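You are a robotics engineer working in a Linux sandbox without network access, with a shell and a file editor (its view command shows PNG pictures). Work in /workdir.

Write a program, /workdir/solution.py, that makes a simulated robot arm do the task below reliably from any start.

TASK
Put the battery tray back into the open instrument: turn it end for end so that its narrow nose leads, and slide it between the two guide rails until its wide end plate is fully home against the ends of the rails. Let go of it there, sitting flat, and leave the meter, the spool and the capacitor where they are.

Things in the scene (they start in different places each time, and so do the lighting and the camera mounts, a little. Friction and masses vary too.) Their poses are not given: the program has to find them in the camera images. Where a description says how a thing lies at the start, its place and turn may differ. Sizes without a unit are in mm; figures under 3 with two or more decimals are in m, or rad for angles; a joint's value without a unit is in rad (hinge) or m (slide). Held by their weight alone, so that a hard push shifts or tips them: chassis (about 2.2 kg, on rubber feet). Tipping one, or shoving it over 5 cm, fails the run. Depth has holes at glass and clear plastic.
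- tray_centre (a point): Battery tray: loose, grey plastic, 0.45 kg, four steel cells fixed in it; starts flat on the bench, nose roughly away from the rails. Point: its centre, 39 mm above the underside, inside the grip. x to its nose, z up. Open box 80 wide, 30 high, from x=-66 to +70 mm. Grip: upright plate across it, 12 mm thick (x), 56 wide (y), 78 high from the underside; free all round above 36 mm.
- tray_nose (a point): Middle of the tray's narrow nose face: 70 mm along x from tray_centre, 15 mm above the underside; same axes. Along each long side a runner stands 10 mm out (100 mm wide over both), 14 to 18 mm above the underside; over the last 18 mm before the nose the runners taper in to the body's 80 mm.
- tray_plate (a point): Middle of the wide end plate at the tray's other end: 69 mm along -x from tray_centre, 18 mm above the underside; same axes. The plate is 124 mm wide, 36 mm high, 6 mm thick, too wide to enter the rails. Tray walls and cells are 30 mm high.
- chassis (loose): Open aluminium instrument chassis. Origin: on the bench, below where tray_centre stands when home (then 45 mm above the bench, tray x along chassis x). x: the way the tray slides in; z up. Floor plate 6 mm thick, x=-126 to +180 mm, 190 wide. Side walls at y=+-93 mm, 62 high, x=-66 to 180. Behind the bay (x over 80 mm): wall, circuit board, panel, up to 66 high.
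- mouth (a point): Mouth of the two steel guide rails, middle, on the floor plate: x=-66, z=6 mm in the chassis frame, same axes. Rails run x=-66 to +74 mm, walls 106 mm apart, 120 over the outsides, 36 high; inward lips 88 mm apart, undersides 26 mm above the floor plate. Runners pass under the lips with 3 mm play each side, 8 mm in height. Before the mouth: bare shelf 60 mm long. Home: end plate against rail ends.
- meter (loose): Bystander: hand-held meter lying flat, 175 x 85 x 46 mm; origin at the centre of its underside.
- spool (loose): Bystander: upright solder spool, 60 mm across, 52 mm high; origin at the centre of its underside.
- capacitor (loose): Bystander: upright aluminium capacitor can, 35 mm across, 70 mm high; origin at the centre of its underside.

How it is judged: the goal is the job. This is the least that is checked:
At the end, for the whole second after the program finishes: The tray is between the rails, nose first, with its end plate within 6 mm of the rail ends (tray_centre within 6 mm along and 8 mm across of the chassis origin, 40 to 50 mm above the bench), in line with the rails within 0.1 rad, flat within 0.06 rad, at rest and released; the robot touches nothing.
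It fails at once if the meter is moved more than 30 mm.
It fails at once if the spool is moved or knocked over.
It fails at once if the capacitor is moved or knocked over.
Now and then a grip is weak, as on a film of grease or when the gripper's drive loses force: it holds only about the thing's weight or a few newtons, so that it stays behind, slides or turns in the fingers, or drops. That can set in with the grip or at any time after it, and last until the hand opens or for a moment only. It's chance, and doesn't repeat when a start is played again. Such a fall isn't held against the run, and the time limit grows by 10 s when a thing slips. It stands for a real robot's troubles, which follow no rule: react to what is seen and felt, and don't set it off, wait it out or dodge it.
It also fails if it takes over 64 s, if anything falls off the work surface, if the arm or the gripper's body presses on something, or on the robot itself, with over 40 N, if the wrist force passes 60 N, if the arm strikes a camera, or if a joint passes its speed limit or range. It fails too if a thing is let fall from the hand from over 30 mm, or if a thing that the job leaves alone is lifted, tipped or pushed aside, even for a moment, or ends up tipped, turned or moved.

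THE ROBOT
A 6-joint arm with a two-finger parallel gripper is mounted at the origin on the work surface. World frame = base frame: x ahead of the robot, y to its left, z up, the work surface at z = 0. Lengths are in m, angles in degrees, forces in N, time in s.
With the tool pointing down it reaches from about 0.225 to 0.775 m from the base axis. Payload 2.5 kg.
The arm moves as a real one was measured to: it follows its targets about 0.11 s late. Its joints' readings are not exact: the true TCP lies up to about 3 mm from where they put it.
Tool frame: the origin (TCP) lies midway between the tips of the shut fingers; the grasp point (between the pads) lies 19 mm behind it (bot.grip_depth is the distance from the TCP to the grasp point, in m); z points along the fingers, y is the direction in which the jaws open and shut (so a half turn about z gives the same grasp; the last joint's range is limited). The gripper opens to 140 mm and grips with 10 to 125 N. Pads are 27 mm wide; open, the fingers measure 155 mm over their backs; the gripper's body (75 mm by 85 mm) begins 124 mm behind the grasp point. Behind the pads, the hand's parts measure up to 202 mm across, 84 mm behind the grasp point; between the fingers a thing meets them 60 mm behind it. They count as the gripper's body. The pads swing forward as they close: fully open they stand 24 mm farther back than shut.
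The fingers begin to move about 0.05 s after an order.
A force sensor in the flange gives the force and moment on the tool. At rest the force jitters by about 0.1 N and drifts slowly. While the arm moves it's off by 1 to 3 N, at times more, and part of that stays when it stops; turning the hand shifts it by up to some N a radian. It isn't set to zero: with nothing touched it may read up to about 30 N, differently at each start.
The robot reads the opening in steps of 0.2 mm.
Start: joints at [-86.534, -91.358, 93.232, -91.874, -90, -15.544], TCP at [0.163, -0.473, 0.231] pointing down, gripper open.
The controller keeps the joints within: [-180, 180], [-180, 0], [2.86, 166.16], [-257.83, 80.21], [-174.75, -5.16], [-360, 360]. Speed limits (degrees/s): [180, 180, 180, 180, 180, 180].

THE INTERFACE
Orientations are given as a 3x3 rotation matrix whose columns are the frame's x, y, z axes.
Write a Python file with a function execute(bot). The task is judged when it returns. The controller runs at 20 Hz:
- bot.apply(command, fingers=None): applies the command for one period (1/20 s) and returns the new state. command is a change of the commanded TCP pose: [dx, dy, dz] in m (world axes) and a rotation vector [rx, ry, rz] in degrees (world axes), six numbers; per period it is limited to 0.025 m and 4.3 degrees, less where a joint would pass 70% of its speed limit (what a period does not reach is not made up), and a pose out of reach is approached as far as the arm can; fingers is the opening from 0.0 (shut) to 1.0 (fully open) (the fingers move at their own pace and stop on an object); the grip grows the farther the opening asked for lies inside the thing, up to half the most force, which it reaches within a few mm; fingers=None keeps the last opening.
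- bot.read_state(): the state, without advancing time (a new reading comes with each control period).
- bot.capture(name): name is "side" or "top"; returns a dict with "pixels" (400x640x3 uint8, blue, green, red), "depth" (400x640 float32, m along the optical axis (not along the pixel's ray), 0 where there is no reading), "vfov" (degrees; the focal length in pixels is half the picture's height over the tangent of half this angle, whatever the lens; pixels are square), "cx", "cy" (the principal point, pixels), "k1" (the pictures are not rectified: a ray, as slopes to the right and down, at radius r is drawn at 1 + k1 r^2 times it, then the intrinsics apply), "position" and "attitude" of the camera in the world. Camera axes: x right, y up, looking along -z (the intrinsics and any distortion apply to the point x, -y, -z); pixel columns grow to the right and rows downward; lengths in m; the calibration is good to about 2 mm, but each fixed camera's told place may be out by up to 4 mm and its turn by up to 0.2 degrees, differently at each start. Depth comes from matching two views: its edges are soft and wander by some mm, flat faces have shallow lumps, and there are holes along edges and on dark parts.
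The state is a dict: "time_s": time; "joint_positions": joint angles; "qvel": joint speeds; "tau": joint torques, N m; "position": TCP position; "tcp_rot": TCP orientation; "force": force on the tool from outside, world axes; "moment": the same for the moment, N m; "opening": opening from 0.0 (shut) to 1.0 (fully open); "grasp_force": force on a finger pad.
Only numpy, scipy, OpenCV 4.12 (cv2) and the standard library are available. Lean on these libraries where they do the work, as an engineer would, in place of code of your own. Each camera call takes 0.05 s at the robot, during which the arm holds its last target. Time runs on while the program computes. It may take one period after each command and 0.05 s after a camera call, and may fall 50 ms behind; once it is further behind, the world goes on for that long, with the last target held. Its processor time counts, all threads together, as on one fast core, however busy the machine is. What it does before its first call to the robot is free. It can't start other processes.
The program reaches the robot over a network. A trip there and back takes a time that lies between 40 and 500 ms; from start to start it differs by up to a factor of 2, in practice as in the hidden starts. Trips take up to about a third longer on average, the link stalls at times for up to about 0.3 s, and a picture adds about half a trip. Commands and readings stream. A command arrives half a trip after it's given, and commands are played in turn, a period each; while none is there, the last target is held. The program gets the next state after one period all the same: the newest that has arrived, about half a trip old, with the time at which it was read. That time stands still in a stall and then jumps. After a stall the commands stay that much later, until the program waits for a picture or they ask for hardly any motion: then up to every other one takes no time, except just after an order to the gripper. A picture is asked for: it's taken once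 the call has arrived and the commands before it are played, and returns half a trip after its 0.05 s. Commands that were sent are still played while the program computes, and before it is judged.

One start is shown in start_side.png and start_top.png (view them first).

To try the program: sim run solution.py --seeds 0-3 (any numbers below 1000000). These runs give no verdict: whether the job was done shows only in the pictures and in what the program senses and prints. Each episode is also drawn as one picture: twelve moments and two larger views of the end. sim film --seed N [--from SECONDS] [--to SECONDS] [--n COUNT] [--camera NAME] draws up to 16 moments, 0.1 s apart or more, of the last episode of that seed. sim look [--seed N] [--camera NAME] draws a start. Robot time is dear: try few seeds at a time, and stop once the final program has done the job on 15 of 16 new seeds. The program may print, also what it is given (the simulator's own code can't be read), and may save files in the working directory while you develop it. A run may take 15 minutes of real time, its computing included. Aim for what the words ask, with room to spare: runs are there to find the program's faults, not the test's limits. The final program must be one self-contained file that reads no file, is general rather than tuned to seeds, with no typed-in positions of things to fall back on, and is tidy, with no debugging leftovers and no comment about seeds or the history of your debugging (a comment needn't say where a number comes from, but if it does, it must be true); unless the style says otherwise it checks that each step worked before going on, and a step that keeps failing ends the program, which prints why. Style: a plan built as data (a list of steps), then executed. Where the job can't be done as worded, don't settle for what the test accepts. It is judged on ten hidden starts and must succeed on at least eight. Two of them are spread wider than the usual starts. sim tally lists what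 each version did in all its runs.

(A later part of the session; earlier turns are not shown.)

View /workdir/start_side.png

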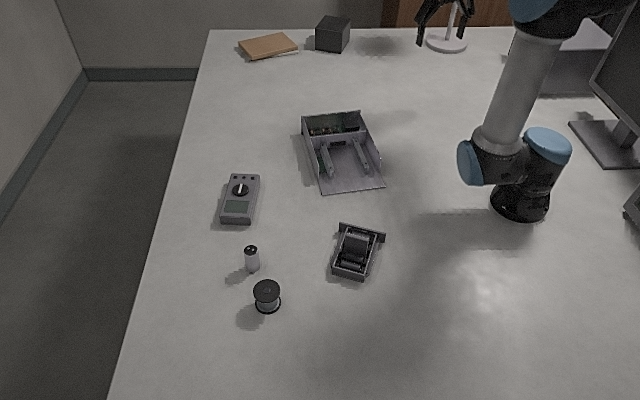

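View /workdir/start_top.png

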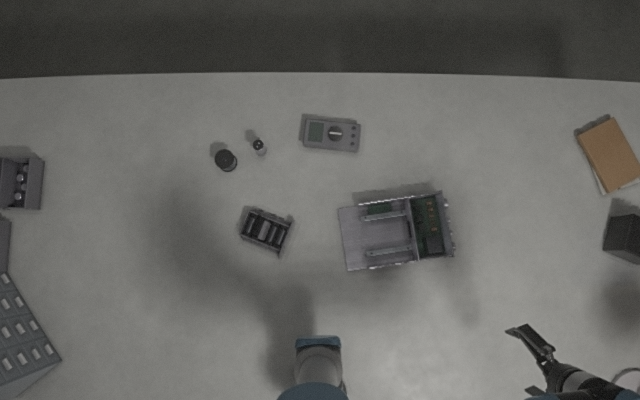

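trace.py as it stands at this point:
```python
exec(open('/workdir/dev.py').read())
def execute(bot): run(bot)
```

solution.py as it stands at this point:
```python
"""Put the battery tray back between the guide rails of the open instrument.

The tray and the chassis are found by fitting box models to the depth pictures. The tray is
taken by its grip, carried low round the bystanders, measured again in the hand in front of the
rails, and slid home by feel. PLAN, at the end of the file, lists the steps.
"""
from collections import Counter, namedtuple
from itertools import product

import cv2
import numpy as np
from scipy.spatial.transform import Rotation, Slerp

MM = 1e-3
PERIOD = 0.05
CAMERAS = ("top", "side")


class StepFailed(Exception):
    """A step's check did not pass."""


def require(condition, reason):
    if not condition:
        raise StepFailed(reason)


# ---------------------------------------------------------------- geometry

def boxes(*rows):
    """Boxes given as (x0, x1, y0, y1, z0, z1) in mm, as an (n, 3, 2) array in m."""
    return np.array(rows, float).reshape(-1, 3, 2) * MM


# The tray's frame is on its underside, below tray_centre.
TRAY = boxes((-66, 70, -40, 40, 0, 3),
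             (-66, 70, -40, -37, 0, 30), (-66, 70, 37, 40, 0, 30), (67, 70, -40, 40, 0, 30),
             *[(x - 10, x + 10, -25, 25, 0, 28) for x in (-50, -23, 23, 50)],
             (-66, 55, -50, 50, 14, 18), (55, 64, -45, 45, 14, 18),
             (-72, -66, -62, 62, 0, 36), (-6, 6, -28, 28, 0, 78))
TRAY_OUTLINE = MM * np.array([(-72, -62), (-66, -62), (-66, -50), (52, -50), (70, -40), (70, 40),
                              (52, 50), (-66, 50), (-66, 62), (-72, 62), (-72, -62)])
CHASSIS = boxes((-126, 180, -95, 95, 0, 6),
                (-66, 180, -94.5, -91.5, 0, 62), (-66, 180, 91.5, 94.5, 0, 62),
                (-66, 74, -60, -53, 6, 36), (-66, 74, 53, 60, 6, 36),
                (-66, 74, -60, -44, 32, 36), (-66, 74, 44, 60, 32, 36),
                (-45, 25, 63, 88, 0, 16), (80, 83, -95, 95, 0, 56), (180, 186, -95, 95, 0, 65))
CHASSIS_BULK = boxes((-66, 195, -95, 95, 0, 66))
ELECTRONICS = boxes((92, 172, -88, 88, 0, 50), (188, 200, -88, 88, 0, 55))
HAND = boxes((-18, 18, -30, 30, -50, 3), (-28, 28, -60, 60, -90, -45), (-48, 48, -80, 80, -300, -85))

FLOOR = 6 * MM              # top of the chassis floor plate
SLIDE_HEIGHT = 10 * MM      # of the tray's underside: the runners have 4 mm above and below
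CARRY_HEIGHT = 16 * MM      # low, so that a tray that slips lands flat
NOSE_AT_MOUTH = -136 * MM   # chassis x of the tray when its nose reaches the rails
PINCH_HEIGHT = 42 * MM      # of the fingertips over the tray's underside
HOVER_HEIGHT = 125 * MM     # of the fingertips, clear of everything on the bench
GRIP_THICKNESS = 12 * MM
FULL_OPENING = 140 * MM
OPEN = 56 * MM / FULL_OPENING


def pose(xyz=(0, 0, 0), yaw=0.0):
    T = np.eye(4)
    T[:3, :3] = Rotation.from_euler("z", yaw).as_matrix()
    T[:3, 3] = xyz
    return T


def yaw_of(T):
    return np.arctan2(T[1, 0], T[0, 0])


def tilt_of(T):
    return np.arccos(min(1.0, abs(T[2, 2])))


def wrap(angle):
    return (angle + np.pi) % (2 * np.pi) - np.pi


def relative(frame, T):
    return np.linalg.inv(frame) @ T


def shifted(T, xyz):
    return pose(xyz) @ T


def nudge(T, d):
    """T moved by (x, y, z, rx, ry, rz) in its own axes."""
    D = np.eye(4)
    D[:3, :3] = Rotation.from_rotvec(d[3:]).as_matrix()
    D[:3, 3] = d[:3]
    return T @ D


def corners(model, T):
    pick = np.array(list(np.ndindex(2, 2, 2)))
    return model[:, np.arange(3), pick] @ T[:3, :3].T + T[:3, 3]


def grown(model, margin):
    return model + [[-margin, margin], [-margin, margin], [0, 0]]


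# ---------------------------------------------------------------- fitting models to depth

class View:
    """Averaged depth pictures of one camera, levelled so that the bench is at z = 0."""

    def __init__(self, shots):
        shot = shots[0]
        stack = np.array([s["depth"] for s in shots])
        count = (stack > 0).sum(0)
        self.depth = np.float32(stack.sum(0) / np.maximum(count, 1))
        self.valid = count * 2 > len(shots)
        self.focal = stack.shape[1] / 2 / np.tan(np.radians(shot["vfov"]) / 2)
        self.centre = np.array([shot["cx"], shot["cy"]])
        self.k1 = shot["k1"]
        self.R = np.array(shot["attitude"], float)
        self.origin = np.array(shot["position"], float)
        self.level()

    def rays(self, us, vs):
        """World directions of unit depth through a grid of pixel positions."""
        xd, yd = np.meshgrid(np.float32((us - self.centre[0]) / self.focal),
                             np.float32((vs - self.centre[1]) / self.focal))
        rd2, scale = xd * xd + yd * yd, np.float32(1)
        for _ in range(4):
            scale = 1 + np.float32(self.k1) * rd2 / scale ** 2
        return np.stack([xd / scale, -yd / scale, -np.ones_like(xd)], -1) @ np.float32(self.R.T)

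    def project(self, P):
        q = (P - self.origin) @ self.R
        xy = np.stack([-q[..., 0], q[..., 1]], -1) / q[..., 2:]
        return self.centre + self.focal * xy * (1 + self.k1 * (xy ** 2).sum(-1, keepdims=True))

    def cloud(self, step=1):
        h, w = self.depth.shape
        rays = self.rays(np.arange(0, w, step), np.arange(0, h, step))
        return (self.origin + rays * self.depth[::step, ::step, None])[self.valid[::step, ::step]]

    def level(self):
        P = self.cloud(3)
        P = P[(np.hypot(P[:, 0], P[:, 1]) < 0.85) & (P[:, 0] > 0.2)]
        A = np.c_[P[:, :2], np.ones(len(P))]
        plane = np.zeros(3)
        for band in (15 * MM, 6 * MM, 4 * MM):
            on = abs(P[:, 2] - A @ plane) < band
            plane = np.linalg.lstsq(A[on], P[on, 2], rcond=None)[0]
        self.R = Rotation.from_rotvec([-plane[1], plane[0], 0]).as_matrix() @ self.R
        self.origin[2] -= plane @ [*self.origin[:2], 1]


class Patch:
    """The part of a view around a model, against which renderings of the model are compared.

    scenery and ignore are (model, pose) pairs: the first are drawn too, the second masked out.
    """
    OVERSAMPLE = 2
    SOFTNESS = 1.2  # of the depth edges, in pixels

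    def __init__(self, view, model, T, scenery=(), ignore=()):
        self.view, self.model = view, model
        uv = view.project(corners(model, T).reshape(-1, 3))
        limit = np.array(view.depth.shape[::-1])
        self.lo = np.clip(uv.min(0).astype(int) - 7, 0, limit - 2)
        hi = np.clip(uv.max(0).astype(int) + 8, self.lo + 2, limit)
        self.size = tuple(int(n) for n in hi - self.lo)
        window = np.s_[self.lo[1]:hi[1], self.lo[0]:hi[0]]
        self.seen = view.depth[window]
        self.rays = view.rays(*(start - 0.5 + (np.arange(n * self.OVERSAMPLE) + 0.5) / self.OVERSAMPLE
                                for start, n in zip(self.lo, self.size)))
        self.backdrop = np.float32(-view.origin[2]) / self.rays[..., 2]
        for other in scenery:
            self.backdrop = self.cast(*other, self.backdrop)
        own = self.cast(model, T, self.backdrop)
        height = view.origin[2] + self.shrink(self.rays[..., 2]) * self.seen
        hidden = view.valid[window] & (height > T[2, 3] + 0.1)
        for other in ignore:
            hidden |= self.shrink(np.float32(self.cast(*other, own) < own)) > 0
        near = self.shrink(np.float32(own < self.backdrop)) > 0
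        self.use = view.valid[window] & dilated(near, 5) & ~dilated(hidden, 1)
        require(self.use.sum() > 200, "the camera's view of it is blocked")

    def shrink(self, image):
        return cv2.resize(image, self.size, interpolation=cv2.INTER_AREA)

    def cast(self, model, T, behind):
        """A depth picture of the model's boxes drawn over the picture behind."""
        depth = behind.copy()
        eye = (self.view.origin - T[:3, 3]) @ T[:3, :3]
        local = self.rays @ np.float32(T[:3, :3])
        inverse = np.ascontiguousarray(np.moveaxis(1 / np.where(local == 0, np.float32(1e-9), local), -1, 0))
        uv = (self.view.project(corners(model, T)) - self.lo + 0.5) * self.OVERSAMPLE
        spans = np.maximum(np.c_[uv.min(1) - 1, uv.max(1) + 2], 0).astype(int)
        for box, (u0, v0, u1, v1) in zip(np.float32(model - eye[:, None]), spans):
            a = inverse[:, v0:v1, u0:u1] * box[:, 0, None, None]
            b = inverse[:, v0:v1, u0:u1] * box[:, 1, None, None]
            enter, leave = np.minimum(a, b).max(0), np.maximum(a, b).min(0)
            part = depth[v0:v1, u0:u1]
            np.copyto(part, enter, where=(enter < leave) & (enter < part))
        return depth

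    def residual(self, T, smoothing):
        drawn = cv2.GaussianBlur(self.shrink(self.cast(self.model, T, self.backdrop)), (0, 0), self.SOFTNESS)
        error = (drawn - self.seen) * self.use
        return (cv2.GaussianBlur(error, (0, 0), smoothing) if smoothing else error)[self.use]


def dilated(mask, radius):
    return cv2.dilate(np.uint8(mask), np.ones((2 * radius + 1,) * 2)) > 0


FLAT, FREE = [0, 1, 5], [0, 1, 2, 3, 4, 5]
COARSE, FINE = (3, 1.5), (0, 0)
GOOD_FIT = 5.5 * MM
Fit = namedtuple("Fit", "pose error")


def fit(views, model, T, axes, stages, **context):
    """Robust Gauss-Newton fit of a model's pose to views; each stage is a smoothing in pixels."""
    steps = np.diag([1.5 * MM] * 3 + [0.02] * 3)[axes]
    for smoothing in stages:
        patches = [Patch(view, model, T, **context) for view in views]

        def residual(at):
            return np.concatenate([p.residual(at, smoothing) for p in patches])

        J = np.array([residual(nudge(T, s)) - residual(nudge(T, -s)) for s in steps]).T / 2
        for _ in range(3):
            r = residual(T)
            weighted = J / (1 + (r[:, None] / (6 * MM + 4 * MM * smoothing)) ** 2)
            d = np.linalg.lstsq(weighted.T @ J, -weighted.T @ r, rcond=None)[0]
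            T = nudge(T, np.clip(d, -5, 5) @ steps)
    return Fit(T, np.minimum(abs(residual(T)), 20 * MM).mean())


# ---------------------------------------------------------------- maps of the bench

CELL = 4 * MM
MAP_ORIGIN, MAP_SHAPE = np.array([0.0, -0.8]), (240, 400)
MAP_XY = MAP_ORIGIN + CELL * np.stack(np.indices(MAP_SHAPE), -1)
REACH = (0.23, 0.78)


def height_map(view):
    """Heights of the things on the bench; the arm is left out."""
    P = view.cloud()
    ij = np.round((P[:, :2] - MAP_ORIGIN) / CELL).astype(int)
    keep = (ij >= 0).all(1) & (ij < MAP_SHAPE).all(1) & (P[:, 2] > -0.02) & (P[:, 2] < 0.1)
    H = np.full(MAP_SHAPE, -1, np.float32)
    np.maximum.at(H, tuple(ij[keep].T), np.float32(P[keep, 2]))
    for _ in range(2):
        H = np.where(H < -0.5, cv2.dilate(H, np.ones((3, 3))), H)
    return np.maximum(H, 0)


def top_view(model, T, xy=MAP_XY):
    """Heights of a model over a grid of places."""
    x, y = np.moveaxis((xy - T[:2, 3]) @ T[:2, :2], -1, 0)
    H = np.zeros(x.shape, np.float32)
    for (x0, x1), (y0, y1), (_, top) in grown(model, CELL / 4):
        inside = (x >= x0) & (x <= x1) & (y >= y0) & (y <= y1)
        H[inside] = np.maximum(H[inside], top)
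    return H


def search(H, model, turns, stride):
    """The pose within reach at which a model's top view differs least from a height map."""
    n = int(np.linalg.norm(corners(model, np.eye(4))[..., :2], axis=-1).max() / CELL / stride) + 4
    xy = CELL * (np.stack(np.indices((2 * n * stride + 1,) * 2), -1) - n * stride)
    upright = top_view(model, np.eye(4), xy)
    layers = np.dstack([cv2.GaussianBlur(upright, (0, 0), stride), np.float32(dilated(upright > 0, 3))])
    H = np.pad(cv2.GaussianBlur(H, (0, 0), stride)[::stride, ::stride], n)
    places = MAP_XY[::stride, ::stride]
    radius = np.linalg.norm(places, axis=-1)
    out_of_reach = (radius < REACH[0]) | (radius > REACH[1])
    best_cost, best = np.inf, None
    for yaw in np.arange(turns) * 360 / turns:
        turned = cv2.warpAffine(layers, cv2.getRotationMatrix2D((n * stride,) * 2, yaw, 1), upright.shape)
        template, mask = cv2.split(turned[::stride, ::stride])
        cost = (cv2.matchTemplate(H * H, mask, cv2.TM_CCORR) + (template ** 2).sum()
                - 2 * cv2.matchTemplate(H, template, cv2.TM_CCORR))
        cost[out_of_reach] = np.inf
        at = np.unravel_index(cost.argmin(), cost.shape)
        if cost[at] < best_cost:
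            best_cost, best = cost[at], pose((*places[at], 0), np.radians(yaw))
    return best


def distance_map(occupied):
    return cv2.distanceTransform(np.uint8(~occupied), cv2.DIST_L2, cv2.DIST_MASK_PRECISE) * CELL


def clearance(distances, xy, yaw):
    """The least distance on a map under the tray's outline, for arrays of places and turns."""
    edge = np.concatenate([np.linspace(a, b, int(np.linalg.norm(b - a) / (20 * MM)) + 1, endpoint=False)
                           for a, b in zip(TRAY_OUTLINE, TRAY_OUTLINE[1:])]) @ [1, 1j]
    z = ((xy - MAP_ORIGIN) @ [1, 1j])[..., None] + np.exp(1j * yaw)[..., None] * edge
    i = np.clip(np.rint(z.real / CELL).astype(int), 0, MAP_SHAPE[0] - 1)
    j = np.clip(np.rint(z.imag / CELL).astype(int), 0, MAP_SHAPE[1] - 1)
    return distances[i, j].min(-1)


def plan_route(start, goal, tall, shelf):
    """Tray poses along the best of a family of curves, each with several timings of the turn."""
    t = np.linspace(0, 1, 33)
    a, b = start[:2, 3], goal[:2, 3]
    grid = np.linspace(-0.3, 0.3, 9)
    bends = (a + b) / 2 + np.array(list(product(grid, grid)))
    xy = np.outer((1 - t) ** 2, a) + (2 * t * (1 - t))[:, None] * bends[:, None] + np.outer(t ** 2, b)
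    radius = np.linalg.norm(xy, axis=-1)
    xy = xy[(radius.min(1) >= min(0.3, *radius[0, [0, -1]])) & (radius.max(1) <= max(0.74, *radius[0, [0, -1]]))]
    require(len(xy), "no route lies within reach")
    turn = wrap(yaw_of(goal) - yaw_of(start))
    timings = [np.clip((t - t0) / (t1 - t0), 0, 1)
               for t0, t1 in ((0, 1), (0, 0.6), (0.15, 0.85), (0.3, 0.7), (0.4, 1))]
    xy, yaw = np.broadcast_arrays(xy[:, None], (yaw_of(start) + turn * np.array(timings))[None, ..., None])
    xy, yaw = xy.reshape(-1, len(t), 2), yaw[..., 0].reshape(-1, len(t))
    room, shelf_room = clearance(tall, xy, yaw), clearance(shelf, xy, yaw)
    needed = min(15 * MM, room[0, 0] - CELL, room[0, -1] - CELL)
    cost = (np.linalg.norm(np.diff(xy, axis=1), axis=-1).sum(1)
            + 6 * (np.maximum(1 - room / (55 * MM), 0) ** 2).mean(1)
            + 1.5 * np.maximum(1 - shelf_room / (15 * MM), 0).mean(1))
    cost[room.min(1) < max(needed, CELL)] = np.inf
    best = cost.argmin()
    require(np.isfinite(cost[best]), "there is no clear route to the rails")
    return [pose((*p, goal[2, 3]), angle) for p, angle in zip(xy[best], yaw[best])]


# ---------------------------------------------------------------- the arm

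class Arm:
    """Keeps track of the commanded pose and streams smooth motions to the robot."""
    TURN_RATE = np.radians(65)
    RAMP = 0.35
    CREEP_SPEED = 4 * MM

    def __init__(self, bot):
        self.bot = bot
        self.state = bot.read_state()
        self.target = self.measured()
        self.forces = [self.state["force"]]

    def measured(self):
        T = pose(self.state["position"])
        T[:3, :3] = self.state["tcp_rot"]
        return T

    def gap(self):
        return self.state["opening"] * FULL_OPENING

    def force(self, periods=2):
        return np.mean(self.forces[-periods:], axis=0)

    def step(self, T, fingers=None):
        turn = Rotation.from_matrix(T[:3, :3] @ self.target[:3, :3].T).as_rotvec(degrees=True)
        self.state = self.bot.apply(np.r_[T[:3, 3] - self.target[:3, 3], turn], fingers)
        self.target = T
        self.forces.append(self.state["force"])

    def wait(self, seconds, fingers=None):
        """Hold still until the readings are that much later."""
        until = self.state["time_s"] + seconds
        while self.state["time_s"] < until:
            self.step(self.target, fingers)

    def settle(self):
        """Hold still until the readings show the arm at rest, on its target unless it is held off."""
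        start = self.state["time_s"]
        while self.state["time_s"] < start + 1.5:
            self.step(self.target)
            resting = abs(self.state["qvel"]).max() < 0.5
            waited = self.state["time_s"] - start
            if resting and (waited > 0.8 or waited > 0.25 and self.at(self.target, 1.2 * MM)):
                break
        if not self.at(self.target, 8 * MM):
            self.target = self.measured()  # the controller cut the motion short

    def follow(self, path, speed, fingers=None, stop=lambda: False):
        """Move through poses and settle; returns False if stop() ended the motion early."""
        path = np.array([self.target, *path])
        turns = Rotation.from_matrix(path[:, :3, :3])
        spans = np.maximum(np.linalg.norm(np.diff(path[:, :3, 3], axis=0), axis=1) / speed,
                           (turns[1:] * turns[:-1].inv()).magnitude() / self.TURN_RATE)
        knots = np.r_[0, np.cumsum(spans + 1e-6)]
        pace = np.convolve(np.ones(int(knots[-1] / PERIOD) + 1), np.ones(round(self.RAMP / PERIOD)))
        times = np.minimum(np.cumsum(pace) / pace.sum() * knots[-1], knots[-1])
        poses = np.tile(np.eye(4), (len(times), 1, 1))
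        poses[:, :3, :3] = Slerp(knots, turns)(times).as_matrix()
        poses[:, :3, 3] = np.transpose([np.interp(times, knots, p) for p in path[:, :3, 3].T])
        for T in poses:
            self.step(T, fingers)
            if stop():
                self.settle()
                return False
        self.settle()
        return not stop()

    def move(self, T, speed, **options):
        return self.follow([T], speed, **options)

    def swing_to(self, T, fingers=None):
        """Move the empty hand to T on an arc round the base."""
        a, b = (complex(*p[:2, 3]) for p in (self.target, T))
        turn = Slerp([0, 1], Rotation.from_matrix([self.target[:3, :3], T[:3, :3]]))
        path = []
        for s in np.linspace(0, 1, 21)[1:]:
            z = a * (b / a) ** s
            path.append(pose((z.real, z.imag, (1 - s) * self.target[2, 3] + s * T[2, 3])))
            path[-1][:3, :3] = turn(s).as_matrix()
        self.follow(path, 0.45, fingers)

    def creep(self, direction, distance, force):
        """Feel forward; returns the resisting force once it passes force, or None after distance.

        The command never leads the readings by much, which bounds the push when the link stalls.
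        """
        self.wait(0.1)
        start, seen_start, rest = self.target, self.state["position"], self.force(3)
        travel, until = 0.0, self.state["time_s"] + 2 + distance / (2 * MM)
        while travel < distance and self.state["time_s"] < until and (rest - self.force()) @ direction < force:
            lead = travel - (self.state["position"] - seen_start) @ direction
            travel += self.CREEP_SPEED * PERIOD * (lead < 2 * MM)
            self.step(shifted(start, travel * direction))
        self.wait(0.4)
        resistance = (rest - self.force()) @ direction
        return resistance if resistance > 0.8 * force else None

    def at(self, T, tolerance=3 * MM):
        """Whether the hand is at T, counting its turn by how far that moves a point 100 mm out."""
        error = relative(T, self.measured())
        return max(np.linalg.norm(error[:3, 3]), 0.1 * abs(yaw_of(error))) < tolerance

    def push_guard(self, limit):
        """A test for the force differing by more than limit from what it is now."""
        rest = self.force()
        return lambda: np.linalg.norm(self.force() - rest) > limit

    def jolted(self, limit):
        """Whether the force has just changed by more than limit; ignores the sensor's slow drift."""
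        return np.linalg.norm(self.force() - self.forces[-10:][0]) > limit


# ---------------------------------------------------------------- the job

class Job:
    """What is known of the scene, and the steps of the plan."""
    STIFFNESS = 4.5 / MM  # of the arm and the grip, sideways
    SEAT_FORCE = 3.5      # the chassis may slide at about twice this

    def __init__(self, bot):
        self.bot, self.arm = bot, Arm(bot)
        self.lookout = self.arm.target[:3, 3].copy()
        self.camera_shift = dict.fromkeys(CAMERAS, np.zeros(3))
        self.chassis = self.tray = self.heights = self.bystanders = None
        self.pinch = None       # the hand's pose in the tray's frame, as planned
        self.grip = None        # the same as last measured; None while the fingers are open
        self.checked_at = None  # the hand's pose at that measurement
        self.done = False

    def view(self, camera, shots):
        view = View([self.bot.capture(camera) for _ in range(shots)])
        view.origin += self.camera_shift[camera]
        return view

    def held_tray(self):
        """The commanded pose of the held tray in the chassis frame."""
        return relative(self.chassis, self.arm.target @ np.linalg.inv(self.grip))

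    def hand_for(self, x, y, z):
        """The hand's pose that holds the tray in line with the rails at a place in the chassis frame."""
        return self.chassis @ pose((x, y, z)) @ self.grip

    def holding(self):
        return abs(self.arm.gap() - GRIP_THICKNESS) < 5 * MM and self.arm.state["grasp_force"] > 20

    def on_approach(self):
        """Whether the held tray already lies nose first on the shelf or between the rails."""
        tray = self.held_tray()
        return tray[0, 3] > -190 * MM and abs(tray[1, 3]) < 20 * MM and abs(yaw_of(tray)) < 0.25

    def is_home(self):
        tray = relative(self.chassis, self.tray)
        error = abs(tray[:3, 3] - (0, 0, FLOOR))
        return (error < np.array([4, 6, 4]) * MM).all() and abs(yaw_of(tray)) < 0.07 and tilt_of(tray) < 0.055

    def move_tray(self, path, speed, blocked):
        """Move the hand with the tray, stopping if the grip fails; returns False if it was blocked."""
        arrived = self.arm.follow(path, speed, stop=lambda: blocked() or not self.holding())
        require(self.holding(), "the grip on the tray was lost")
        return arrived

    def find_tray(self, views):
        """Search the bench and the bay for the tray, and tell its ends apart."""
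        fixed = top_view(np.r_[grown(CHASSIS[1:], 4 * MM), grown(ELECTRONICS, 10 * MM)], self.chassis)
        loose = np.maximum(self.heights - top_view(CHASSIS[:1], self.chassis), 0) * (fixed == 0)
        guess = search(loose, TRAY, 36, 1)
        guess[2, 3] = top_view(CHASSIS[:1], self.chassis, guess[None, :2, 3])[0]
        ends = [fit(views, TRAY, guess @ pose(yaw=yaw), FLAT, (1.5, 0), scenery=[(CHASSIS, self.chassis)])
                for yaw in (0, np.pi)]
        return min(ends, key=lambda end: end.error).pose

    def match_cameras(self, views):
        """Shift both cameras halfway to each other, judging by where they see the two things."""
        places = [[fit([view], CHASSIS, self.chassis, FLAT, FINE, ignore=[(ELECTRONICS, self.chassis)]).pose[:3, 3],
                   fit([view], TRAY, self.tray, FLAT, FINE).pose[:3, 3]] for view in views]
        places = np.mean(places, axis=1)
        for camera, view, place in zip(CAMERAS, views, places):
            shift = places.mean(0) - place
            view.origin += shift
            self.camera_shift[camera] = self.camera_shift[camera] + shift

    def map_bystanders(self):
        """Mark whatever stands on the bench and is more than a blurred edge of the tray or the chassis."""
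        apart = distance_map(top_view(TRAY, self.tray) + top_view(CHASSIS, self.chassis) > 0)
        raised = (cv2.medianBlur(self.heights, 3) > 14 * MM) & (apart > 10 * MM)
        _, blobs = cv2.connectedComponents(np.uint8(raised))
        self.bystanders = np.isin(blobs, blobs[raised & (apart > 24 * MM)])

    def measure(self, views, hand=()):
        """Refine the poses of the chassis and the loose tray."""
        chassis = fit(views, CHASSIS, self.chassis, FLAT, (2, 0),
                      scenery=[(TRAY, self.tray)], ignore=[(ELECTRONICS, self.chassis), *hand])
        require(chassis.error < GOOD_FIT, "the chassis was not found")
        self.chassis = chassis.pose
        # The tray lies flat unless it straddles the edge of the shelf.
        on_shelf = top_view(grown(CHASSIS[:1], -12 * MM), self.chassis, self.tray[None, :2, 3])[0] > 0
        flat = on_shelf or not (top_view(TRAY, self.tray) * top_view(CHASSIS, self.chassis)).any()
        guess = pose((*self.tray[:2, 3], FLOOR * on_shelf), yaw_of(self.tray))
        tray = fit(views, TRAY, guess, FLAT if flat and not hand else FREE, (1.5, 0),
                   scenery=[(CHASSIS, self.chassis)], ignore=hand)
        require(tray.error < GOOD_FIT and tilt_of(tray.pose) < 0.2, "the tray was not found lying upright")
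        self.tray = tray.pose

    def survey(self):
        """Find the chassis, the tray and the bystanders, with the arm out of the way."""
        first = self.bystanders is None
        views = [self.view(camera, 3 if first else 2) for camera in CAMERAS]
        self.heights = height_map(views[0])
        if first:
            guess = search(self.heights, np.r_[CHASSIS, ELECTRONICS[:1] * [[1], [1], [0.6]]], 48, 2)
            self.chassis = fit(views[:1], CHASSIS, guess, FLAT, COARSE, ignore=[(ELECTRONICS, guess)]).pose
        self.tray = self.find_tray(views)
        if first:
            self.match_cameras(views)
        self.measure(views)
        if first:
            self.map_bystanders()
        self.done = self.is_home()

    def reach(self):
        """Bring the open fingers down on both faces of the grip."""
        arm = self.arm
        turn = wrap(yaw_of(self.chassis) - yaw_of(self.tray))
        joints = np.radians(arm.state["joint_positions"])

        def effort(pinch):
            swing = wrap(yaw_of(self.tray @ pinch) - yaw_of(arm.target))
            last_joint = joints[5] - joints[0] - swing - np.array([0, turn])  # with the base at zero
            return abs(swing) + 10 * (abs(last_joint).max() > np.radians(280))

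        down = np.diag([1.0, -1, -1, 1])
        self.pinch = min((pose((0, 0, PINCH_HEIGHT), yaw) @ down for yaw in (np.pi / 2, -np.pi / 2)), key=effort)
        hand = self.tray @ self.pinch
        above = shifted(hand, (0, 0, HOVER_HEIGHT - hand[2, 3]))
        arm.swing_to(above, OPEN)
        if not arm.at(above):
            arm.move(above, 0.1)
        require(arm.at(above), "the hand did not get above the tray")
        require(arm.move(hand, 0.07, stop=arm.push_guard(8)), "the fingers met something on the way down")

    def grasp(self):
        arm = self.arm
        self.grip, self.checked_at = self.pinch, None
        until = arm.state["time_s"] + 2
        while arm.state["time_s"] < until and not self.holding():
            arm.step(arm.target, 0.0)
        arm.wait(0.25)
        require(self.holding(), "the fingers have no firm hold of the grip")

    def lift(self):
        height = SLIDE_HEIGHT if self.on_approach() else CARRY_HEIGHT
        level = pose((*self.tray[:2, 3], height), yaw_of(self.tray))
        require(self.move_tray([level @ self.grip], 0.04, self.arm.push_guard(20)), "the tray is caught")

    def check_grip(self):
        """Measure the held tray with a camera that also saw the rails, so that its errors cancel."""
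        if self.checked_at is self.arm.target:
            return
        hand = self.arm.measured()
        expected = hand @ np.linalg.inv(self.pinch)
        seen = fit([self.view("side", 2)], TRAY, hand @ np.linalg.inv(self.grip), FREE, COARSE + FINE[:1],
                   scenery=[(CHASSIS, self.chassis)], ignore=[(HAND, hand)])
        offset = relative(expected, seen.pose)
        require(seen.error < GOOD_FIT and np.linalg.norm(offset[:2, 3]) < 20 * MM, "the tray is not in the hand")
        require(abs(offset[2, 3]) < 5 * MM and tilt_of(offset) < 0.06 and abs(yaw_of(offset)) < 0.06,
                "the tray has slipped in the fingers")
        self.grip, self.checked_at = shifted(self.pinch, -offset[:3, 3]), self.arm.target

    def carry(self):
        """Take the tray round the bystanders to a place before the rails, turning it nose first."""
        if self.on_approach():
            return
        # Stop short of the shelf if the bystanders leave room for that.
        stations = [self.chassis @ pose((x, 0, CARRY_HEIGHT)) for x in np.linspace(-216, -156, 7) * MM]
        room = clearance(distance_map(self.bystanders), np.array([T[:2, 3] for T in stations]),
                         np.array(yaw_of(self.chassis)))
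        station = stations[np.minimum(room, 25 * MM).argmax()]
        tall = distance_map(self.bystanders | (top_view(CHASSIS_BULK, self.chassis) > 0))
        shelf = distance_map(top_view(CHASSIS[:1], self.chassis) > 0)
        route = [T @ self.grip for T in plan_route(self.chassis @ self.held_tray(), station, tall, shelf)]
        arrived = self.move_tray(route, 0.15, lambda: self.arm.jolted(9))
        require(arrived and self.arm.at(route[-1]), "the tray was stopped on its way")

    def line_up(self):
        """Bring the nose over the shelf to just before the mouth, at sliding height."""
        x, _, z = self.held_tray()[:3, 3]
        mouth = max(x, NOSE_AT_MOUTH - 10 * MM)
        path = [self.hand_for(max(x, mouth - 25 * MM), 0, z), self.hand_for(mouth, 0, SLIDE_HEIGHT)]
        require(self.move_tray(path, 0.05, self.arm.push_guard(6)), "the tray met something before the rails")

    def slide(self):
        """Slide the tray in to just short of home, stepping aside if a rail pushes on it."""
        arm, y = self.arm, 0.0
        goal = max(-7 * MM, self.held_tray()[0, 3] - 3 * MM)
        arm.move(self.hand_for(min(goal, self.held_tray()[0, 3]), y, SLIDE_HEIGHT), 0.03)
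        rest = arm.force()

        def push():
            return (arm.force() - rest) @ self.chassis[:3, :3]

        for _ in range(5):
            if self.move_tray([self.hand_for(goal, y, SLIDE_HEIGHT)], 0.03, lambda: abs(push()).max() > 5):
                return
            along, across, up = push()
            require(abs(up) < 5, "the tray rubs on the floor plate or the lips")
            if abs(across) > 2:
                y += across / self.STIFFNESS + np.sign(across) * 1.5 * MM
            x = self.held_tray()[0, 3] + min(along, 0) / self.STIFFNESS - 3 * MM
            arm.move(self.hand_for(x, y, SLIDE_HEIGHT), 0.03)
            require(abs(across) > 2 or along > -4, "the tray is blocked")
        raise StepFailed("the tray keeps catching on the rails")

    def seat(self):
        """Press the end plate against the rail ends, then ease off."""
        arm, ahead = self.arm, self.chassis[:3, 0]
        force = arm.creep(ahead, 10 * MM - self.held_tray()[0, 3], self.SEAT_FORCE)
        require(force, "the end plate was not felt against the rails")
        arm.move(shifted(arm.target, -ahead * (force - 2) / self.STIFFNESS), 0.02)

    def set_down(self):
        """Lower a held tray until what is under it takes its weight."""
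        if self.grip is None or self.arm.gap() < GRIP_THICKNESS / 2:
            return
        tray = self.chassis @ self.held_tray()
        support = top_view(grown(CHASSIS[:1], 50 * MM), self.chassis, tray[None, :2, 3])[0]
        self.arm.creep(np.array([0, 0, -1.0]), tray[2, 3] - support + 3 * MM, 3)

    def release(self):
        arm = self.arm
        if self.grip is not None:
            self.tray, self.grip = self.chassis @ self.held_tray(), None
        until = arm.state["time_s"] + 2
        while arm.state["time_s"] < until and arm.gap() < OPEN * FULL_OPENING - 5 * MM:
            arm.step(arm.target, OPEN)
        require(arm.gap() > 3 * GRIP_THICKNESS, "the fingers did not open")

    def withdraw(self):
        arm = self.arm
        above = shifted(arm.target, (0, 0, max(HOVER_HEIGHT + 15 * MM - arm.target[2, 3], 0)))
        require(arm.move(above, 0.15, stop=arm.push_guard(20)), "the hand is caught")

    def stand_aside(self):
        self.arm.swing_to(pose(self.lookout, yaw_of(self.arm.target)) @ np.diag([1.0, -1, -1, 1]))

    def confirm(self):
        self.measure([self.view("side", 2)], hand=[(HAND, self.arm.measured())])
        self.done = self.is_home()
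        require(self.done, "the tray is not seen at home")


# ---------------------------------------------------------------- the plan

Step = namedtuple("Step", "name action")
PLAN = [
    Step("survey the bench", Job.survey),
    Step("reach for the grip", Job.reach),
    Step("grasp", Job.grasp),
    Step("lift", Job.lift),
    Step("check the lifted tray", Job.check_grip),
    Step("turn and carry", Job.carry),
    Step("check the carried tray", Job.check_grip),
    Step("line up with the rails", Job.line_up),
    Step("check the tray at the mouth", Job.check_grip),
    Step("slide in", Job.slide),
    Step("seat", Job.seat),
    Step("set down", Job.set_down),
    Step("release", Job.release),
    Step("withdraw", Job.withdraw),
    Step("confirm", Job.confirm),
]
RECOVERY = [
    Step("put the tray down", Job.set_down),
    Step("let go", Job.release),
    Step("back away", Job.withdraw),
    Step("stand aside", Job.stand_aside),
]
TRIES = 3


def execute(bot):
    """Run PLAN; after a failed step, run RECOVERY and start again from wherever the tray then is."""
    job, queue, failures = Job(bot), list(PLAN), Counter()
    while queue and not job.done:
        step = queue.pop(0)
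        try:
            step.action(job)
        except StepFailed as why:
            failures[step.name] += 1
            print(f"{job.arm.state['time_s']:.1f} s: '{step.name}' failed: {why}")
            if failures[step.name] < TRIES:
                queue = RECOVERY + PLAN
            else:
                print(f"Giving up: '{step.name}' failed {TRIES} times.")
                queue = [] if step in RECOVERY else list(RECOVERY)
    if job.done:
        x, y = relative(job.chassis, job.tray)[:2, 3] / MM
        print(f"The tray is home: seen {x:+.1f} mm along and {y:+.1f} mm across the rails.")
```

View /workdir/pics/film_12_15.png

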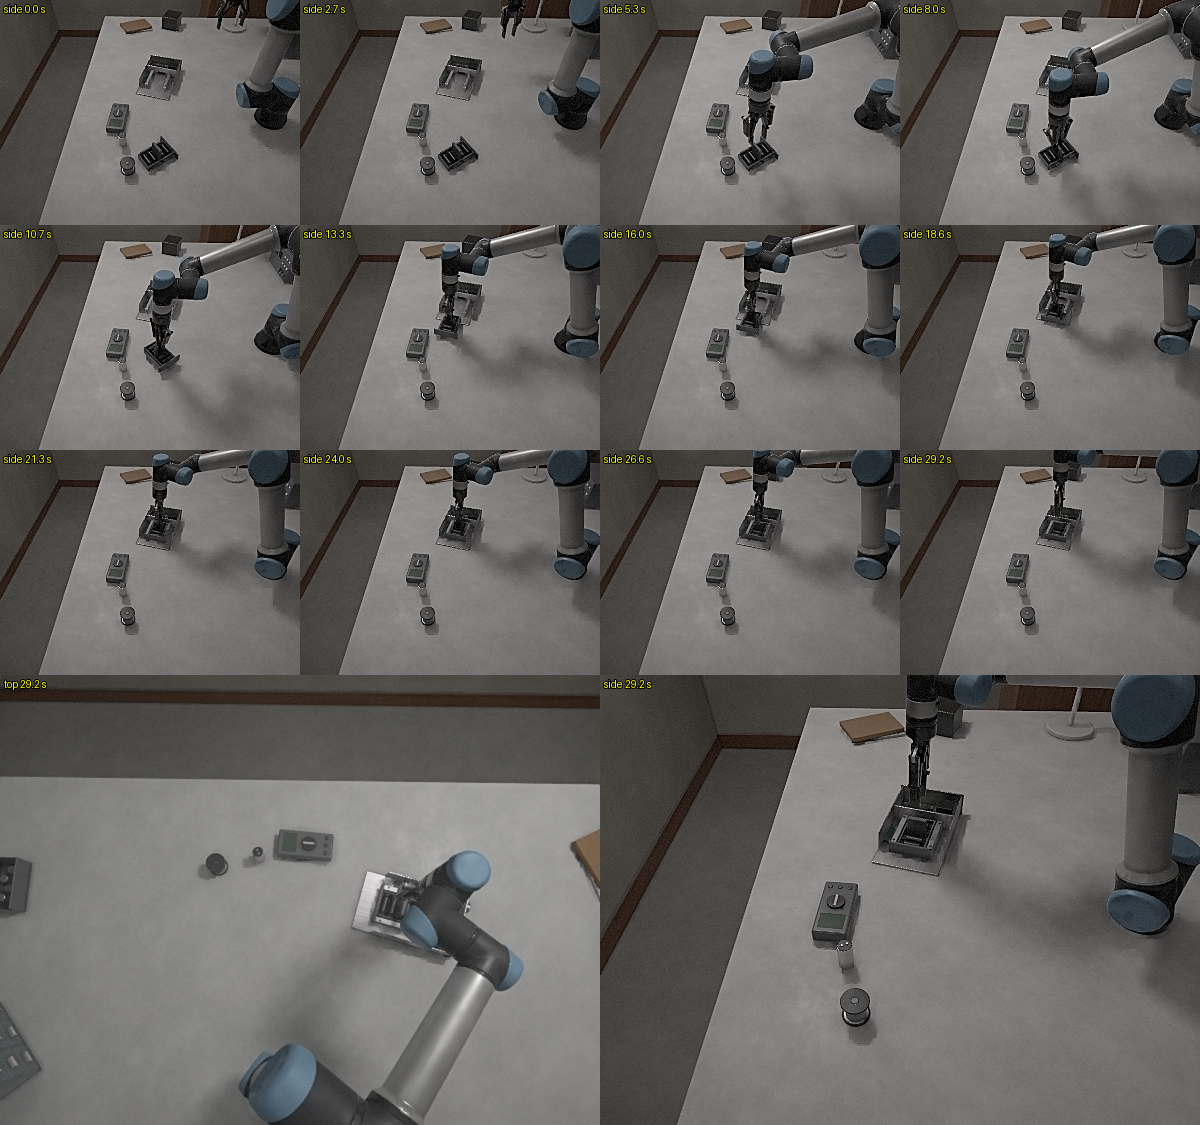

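```bash
cd /workdir; python3 - <<'E'
s=open('solution.py').read()
s=s.replace('''        until = arm.state["time_s"] + 2
        while arm.state["time_s"] < until and not self.holding():
''','''        for gap in np.r_[46:24:-5, 23:8:-1.5] * MM:  # slowly at the end, so as not to knock the tray
            arm.step(arm.target, gap / FULL_OPENING)
        until = arm.state["time_s"] + 2
        while arm.state["time_s"] < until and not self.holding():
''')
s=s.replace("        arm.wait(0.25)\n        require(self.holding(), \"the fingers have","        arm.wait(0.25, 0.0)\n        require(self.holding(), \"the fingers have")
open('solution.py','w').write(s)
E
cat >> dev.py <<'E'
def fake_slip(step,tick,length,spoof=True):
    st={'armed':True}
    def hook(name,j,L):
        if name!=step or not st['armed']: return
        st['armed']=False;n=[0];orig=L.apply;active=[True];hide=[0]
        def apply(c,fingers=None):
            n[0]+=1
            if fingers is not None and fingers>.2: active[0]=False;hide[0]=0
            if active[0] and n[0]>=tick:
                hide[0]=16
                if n[0]<tick+length: fingers=14/140
                else: fingers=0.;active[0]=False
            s=orig(c,fingers)
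            if hide[0]>0 and spoof:
                hide[0]-=1;s=dict(s,grasp_force=62.,opening=10.1/140)
            return s
        L.apply=apply
    return hook
E
mk(){ printf "exec(open('/workdir/dev.py').read())\n$2\ndef execute(bot): run(bot,H)\n" > $1.py; }
mk fa "H=fake_slip('turn and carry',20,9999)"
mk fb "H=fake_slip('line up with the rails',22,8)"
mk fc "H=fake_slip('slide in',25,9999)"
mk fe "def H(n,j,L):\n    if n=='slide in' and not hasattr(L,'x'): L.x=1; j.grip=shifted(j.grip,(0,.007,0))"
sim run fa.py --seeds 16; sim run fb.py --seeds 17; sim run fc.py --seeds 18;  sim run fe.py --seeds 19
```

```text
seed 16: ran (45.5 s, 0.52 s of it while the program computed)
  peaks (forces smoothed over 0.04 s; joint_speed as a share of its limit): {'wrist_N': 16.16, 'joint_speed': 0.44}
  printed:
      1.8 survey     e [2.9, 2.3] C [ 428.9 -188.3  -95.2] rel [-390.    34.2    0.     0.     0.  -119.8]
      6.2 reach      dFmax [-3.  -5.7  1.9] end [-1.  -4.9 -0.1] gap 55.9 gfmin 0
      7.4 grasp      dFmax [-4.2 -6.9 10.2] end [-0.2 -0.5  2.9] gap 10.1 gfmin 0
      8.4 lift       dFmax [ 0.7  1.7 -9.4] end [-0.6  0.7 -8.7] gap 10.1 gfmin 61
      8.9 check_grip e [2.2] off [-1.2  0.4  0.3 -0.1  0.6 -0.2]
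     11.6 carry      dFmax [-3.5  9.4  7.1] end [-3.5  9.   6.8] gap 10.1 gfmin 0 jolt 8.2
     12.1 check_grip e [2.7] off [  4.  -10.5 -15.2  -3.8  -2.2  -5.3]
    11.6 s: 'check the carried tray' failed: the tray has slipped in the fingers
     13.9 set_down   dFmax [0.8 1.3 3.4] end [0.3 0.4 3.3] gap 10.1 gfmin 2 at [-216.     0.    10.8]
     14.3 release    dFmax [ 1.7 -0.4 -4.3] end [ 0.8 -0.3 -4.1] gap 55.8 gfmin 0
     15.5 withdraw   dFmax [ 0.9 -1.4 -1.6] end [ 0.7 -1.  -0.5] gap 55.9 gfmin 0
     17.6 stand_aside dFmax [-3.   2.3  1.2] end [-0.7  0.5 -0.2] gap 55.9 gfmin 0
     18.8 survey     e [3.3, 2.8] C [ 428.8 -188.6  -95.1] rel [-213.6  -10.2    0.     0.     0.    -5.4]
     22.8 reach      dFmax [ 2.3 -1.9  1.6] end [ 0.3 -0.3  0.2] gap 55.9 gfmin 0
     23.9 grasp      dFmax [-7.6 -3.8 12.9] end [-0.4 -0.5  4.6] gap 10.1 gfmin 0
     25.0 lift       dFmax [  0.8   1.9 -11. ] end [  0.2   0.4 -10.5] gap 10.1 gfmin 61
     25.5 check_grip e [2.7] off [ 4.6  0.1  0.9 -2.  -1.7  0.2]
     26.7 carry      dFmax [-4.6 -1.   0.7] end [-0.6 -0.3  0.4] gap 10.1 gfmin 61 jolt 4.9
     27.2 check_grip e [2.7] off [ 4.3  0.   0.6 -2.  -1.4  0.6]
     29.3 line_up    dFmax [-0.8  1.5 -1.7] end [-0.5  1.  -0.2] gap 10.1 gfmin 61
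     29.8 check_grip e [2.9] off [ 2.9  0.3 -2.7 -2.   2.8  0.7]
     35.8 slide      dFmax [ 1.2 -1.1 -1.1] end [-0.1 -0.6 -0.4] gap 10.1 gfmin 61 at [-7.  0. 10.]
     39.7 seat       dFmax [-8.2  1.7 -1.3] end [-3.4 -0.1  0.5] gap 10.1 gfmin 61 at [ 2.3  0.  10. ]
     41.8 set_down   dFmax [-6.2 -5.  17.1] end [-6.  -5.  17.1] gap 10.1 gfmin 61 at [2.3 0.  3.6]
     42.2 release    dFmax [ 10.1   5.1 -12.4] end [ 10.    5.1 -11.5] gap 51.3 gfmin 0
     43.6 withdraw   dFmax [ 1.   1.  -1.4] end [-0.2  0.7 -0.4] gap 55.9 gfmin 0
     44.1 confirm    e [3.6, 3.0] C [ 429.4 -189.7  -95.1] rel [ 1.4 -0.7  6.7 -1.9 -1.2 -0.3]
    The tray is home: seen +1.4 mm along and -0.7 mm across the rails.
seed 16 drawn, picture: /workdir/pics/film_13_16.png
1 run
seed 17: ran (43.78 s, 0.41 s of it while the program computed)
  peaks (forces smoothed over 0.04 s; joint_speed as a share of its limit): {'wrist_N': 40.86, 'joint_speed': 0.38}
  printed:
      2.1 survey     e [2.7, 2.4] C [ 520.1 -176.5  -94.6] rel [-369.5    3.3    0.     0.     0.    79. ]
      6.7 reach      dFmax [-1.9  3.5  1.8] end [-0.   2.1  0.4] gap 55.9 gfmin 0
      7.9 grasp      dFmax [ 1.2 -0.7  4.6] end [ 0.7 -0.4  2.7] gap 10.1 gfmin 0
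      8.9 lift       dFmax [-1.6  1.2 -7.7] end [-1.2  0.7 -7.5] gap 10.1 gfmin 61
      9.6 check_grip e [2.7] off [-4.6  0.2 -0.5  1.7  1.1 -0.9]
     11.6 carry      dFmax [4.7 2.6 1.7] end [4.1 1.7 0.3] gap 10.1 gfmin 61 jolt 3.6
     12.2 check_grip e [2.6] off [-0.1 -3.1 -1.3  1.7  1.4 -0.5]
     14.4 line_up    dFmax [ 5.9 -8.5 37.4] end [-4.9 -5.1 25.7] gap 10.1 gfmin 0
    14.4 s: 'line up with the rails' failed: the tray met something before the rails
     15.4 set_down   dFmax [-2.7 -3.9 17.7] end [-2.3 -3.7 17.7] gap 9.6 gfmin 61 at [-149.4   -0.     9.1]
     15.8 release    dFmax [  6.9  10.5 -40. ] end [  6.7   8.5 -38.7] gap 55.8 gfmin 0
     17.1 withdraw   dFmax [-0.8  1.3 -1.3] end [ 0.3  0.1 -0.7] gap 55.9 gfmin 0
     19.3 stand_aside dFmax [-3.3  2.5  2.1] end [-0.7 -0.1  0.2] gap 55.9 gfmin 0
     20.6 survey     e [3.4, 2.6] C [ 520.4 -177.   -94.7] rel [-148.    -0.3    4.6    0.4   -4.7    0.1]
     24.6 reach      dFmax [ 2.8 -2.   1.6] end [0.2 0.6 0.5] gap 55.9 gfmin 0
     25.8 grasp      dFmax [ 0.8 -1.1  6.2] end [ 0.7 -0.6  4.6] gap 10.1 gfmin 0
     26.7 lift       dFmax [-1.3  1.3 -9.8] end [-0.9  0.6 -8.7] gap 10.1 gfmin 61
     27.3 check_grip e [3.0] off [-1.2 -0.1 -3.  -0.5  0.8 -1.2]
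     27.3 carry     
     27.3 check_grip
     28.0 line_up    dFmax [0.4 0.8 0.8] end [0.4 0.8 0.2] gap 10.1 gfmin 61
     28.6 check_grip e [3.0] off [-1.6 -1.  -2.  -2.5  1.5 -0.9]
     34.5 slide      dFmax [-1.1 -1.7 -1.2] end [-0.7 -1.3 -0.1] gap 10.1 gfmin 61 at [-7.  0. 10.]
     38.1 seat       dFmax [-8.5  1.4 -1. ] end [-3.5 -0.5  0.7] gap 10.1 gfmin 61 at [ 1.  0. 10.]
     40.0 set_down   dFmax [-4.4 -1.8 10.7] end [-4.1 -1.8 10.7] gap 10.1 gfmin 61 at [1.  0.  4.4]
     40.4 release    dFmax [ 7.8  3.2 -7.8] end [ 7.8  3.  -7.2] gap 51.3 gfmin 0
     41.8 withdraw   dFmax [-0.8 -1.2 -1.8] end [ 0.1 -0.2 -0.5] gap 55.9 gfmin 0
     42.4 confirm    e [3.3, 2.9] C [ 520.7 -177.5  -94.4] rel [ 0.3  1.9  4.7 -0.4  0.6 -0.7]
    The tray is home: seen +0.3 mm along and +1.9 mm across the rails.
seed 17 drawn, picture: /workdir/pics/film_14_17.png
1 run
seed 18: ran (32.57 s, 0.33 s of it while the program computed)
  peaks (forces smoothed over 0.04 s; joint_speed as a share of its limit): {'wrist_N': 10.47, 'joint_speed': 0.53}
  printed:
      2.1 survey     e [2.8, 2.4] C [ 542.5 -202.4 -104.7] rel [-376.2 -166.     0.     0.     0.  -142. ]
      7.0 reach      dFmax [-5.   5.  -1.7] end [-3.1  4.   0.2] gap 55.9 gfmin 0
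      8.2 grasp      dFmax [ 1.4 -1.1  4.1] end [ 1.2 -0.8  3.8] gap 10.1 gfmin 0
      9.3 lift       dFmax [-1.3  1.7 -8.5] end [-0.6  1.5 -7.3] gap 10.1 gfmin 61
     10.0 check_grip e [2.2] off [ 1.9 -0.5 -1.4 -2.  -1.3 -0.8]
     13.1 carry      dFmax [ 7.  -5.3 -2.3] end [ 6.5 -2.8 -0.2] gap 10.1 gfmin 61 jolt 3.6
     13.7 check_grip e [2.4] off [-1.9 -3.2 -1.3 -0.6  1.  -0.2]
     15.8 line_up    dFmax [-1.2 -1.6 -1.4] end [-0.5 -0.5  0.4] gap 10.1 gfmin 61
     16.5 check_grip e [2.6] off [ 0.3 -1.7 -0.1  0.4 -0.3  1.1]
     22.4 slide      dFmax [5.  1.1 4.6] end [-0.5  0.   3.4] gap 10.1 gfmin 0 at [-7. -0. 10.]
     26.5 seat       dFmax [-10.2   0.9   3.6] end [-1.4  0.3  0.5] gap 10.1 gfmin 1 at [ 2.8  0.  10. ]
     28.7 set_down   dFmax [ 0.7 -1.   2. ] end [ 0.3 -0.4  1. ] gap 10.1 gfmin 1 at [2.8 0.  3. ]
     29.2 release    dFmax [ 2.3 -0.3 -1.7] end [ 1.6  0.1 -1.6] gap 55.8 gfmin 0
     30.5 withdraw   dFmax [ 0.7 -1.  -1.4] end [ 0.2  0.1 -0.7] gap 55.9 gfmin 0
     31.2 confirm    e [3.4, 2.9] C [ 542.2 -202.  -105.3] rel [ 0.7 -0.3  5.5 -1.3 -0.1  0.3]
    The tray is home: seen +0.7 mm along and -0.3 mm across the rails.
seed 18 drawn, picture: /workdir/pics/film_15_18.png
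1 run
seed 19: ran (56.74 s, 1.01 s of it while the program computed)
  peaks (forces smoothed over 0.04 s; joint_speed as a share of its limit): {'wrist_N': 11.73, 'joint_speed': 0.28}
  printed:
      2.2 survey     e [3.0, 2.5] C [ 630.4 -226.2 -105.2] rel [-452.5 -207.1    0.     0.     0.  -178.2]
      6.9 reach      dFmax [-2.4 -3.  -1.9] end [-0.7 -1.3 -0.2] gap 55.9 gfmin 0
      8.1 grasp      dFmax [ 1.4 -0.5  2.7] end [ 1.  -0.1  2.6] gap 10.1 gfmin 0
      9.2 lift       dFmax [-1.1  0.9 -7.6] end [-0.1  0.  -6.8] gap 10.1 gfmin 61
      9.7 check_grip e [2.2] off [ 0.6 -0.3  0.1 -0.9  0.3 -0.2]
      9.7 carry     
    9.2 s: 'turn and carry' failed: there is no clear route to the rails
     14.4 set_down   dFmax [ 1.2 -2.6 13.7] end [ 1.2 -2.4 13.5] gap 10.1 gfmin 61 at [-453.1 -206.8   -0.5]
     14.8 release    dFmax [-1.5  2.2 -9.7] end [-0.9  1.8 -9.5] gap 54.4 gfmin 0
     16.2 withdraw   dFmax [-0.9  1.7 -1.4] end [-0.7  0.3 -0.8] gap 55.9 gfmin 0
     19.0 stand_aside dFmax [ 2.6  1.6 -1.6] end [0.2 0.  0.4] gap 55.9 gfmin 0
     20.4 survey     e [3.1, 2.5] C [ 629.7 -225.7 -105.2] rel [-453.3 -205.9    0.     0.     0.  -178.8]
     25.1 reach      dFmax [-2.3  2.1  1.4] end [-0.4 -0.   1.4] gap 55.9 gfmin 0
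     26.3 grasp      dFmax [1.  0.4 2.4] end [ 0.5 -0.   2.3] gap 10.1 gfmin 0
     27.3 lift       dFmax [ 0.9  0.9 -7.8] end [ 0.1  0.7 -7.4] gap 10.1 gfmin 61
     27.9 check_grip e [2.6] off [ 0.8 -0.1  1.  -0.6  0.6  0. ]
     27.9 carry     
    27.3 s: 'turn and carry' failed: there is no clear route to the rails
     32.5 set_down   dFmax [ 1.5 -2.6 13.5] end [ 1.2 -2.6 13.4] gap 10.1 gfmin 61 at [-454.2 -205.8    0.4]
     32.9 release    dFmax [-1.8  2.2 -9.7] end [-1.8  1.9 -9.1] gap 54.4 gfmin 0
     34.2 withdraw   dFmax [ 0.9  1.  -1.9] end [ 0.   0.  -0.5] gap 55.9 gfmin 0
     37.1 stand_aside dFmax [-2.6  1.8  1.4] end [ 0.1  0.4 -0.1] gap 55.9 gfmin 0
     38.4 survey     e [3.0, 2.6] C [ 630.6 -225.6 -105.4] rel [-453.5 -208.2    0.     0.     0.  -178.9]
     43.1 reach      dFmax [-3.  -2.4 -1.4] end [-0.4  0.2  0.2] gap 55.9 gfmin 0
     44.3 grasp      dFmax [ 0.8 -0.7  2.6] end [ 0.8 -0.6  2.4] gap 10.1 gfmin 0
     45.4 lift       dFmax [-1.2  1.1 -7. ] end [-1.   0.3 -6. ] gap 10.1 gfmin 61
     45.9 check_grip e [2.6] off [ 0.9  0.1  0.2  0.5  0.1 -0.3]
     45.9 carry     
    45.4 s: 'turn and carry' failed: there is no clear route to the rails
    Giving up: 'turn and carry' failed 3 times.
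     50.6 set_down   dFmax [ 3.1 -2.3 15.2] end [ 2.5 -2.2 15.2] gap 10.1 gfmin 61 at [-454.4 -208.2   -0.6]
     51.0 release    dFmax [ -1.2   2.8 -11.9] end [ -1.2   2.5 -11.2] gap 54.4 gfmin 0
     52.4 withdraw   dFmax [-1.6 -1.4 -2.1] end [-0.7  0.1 -0.5] gap 55.9 gfmin 0
     55.3 stand_aside dFmax [-3.3 -2.1 -1.8] end [-0.2  0.4  0.9] gap 55.9 gfmin 0
seed 19 drawn, picture: /workdir/pics/film_16_19.png
1 run
```

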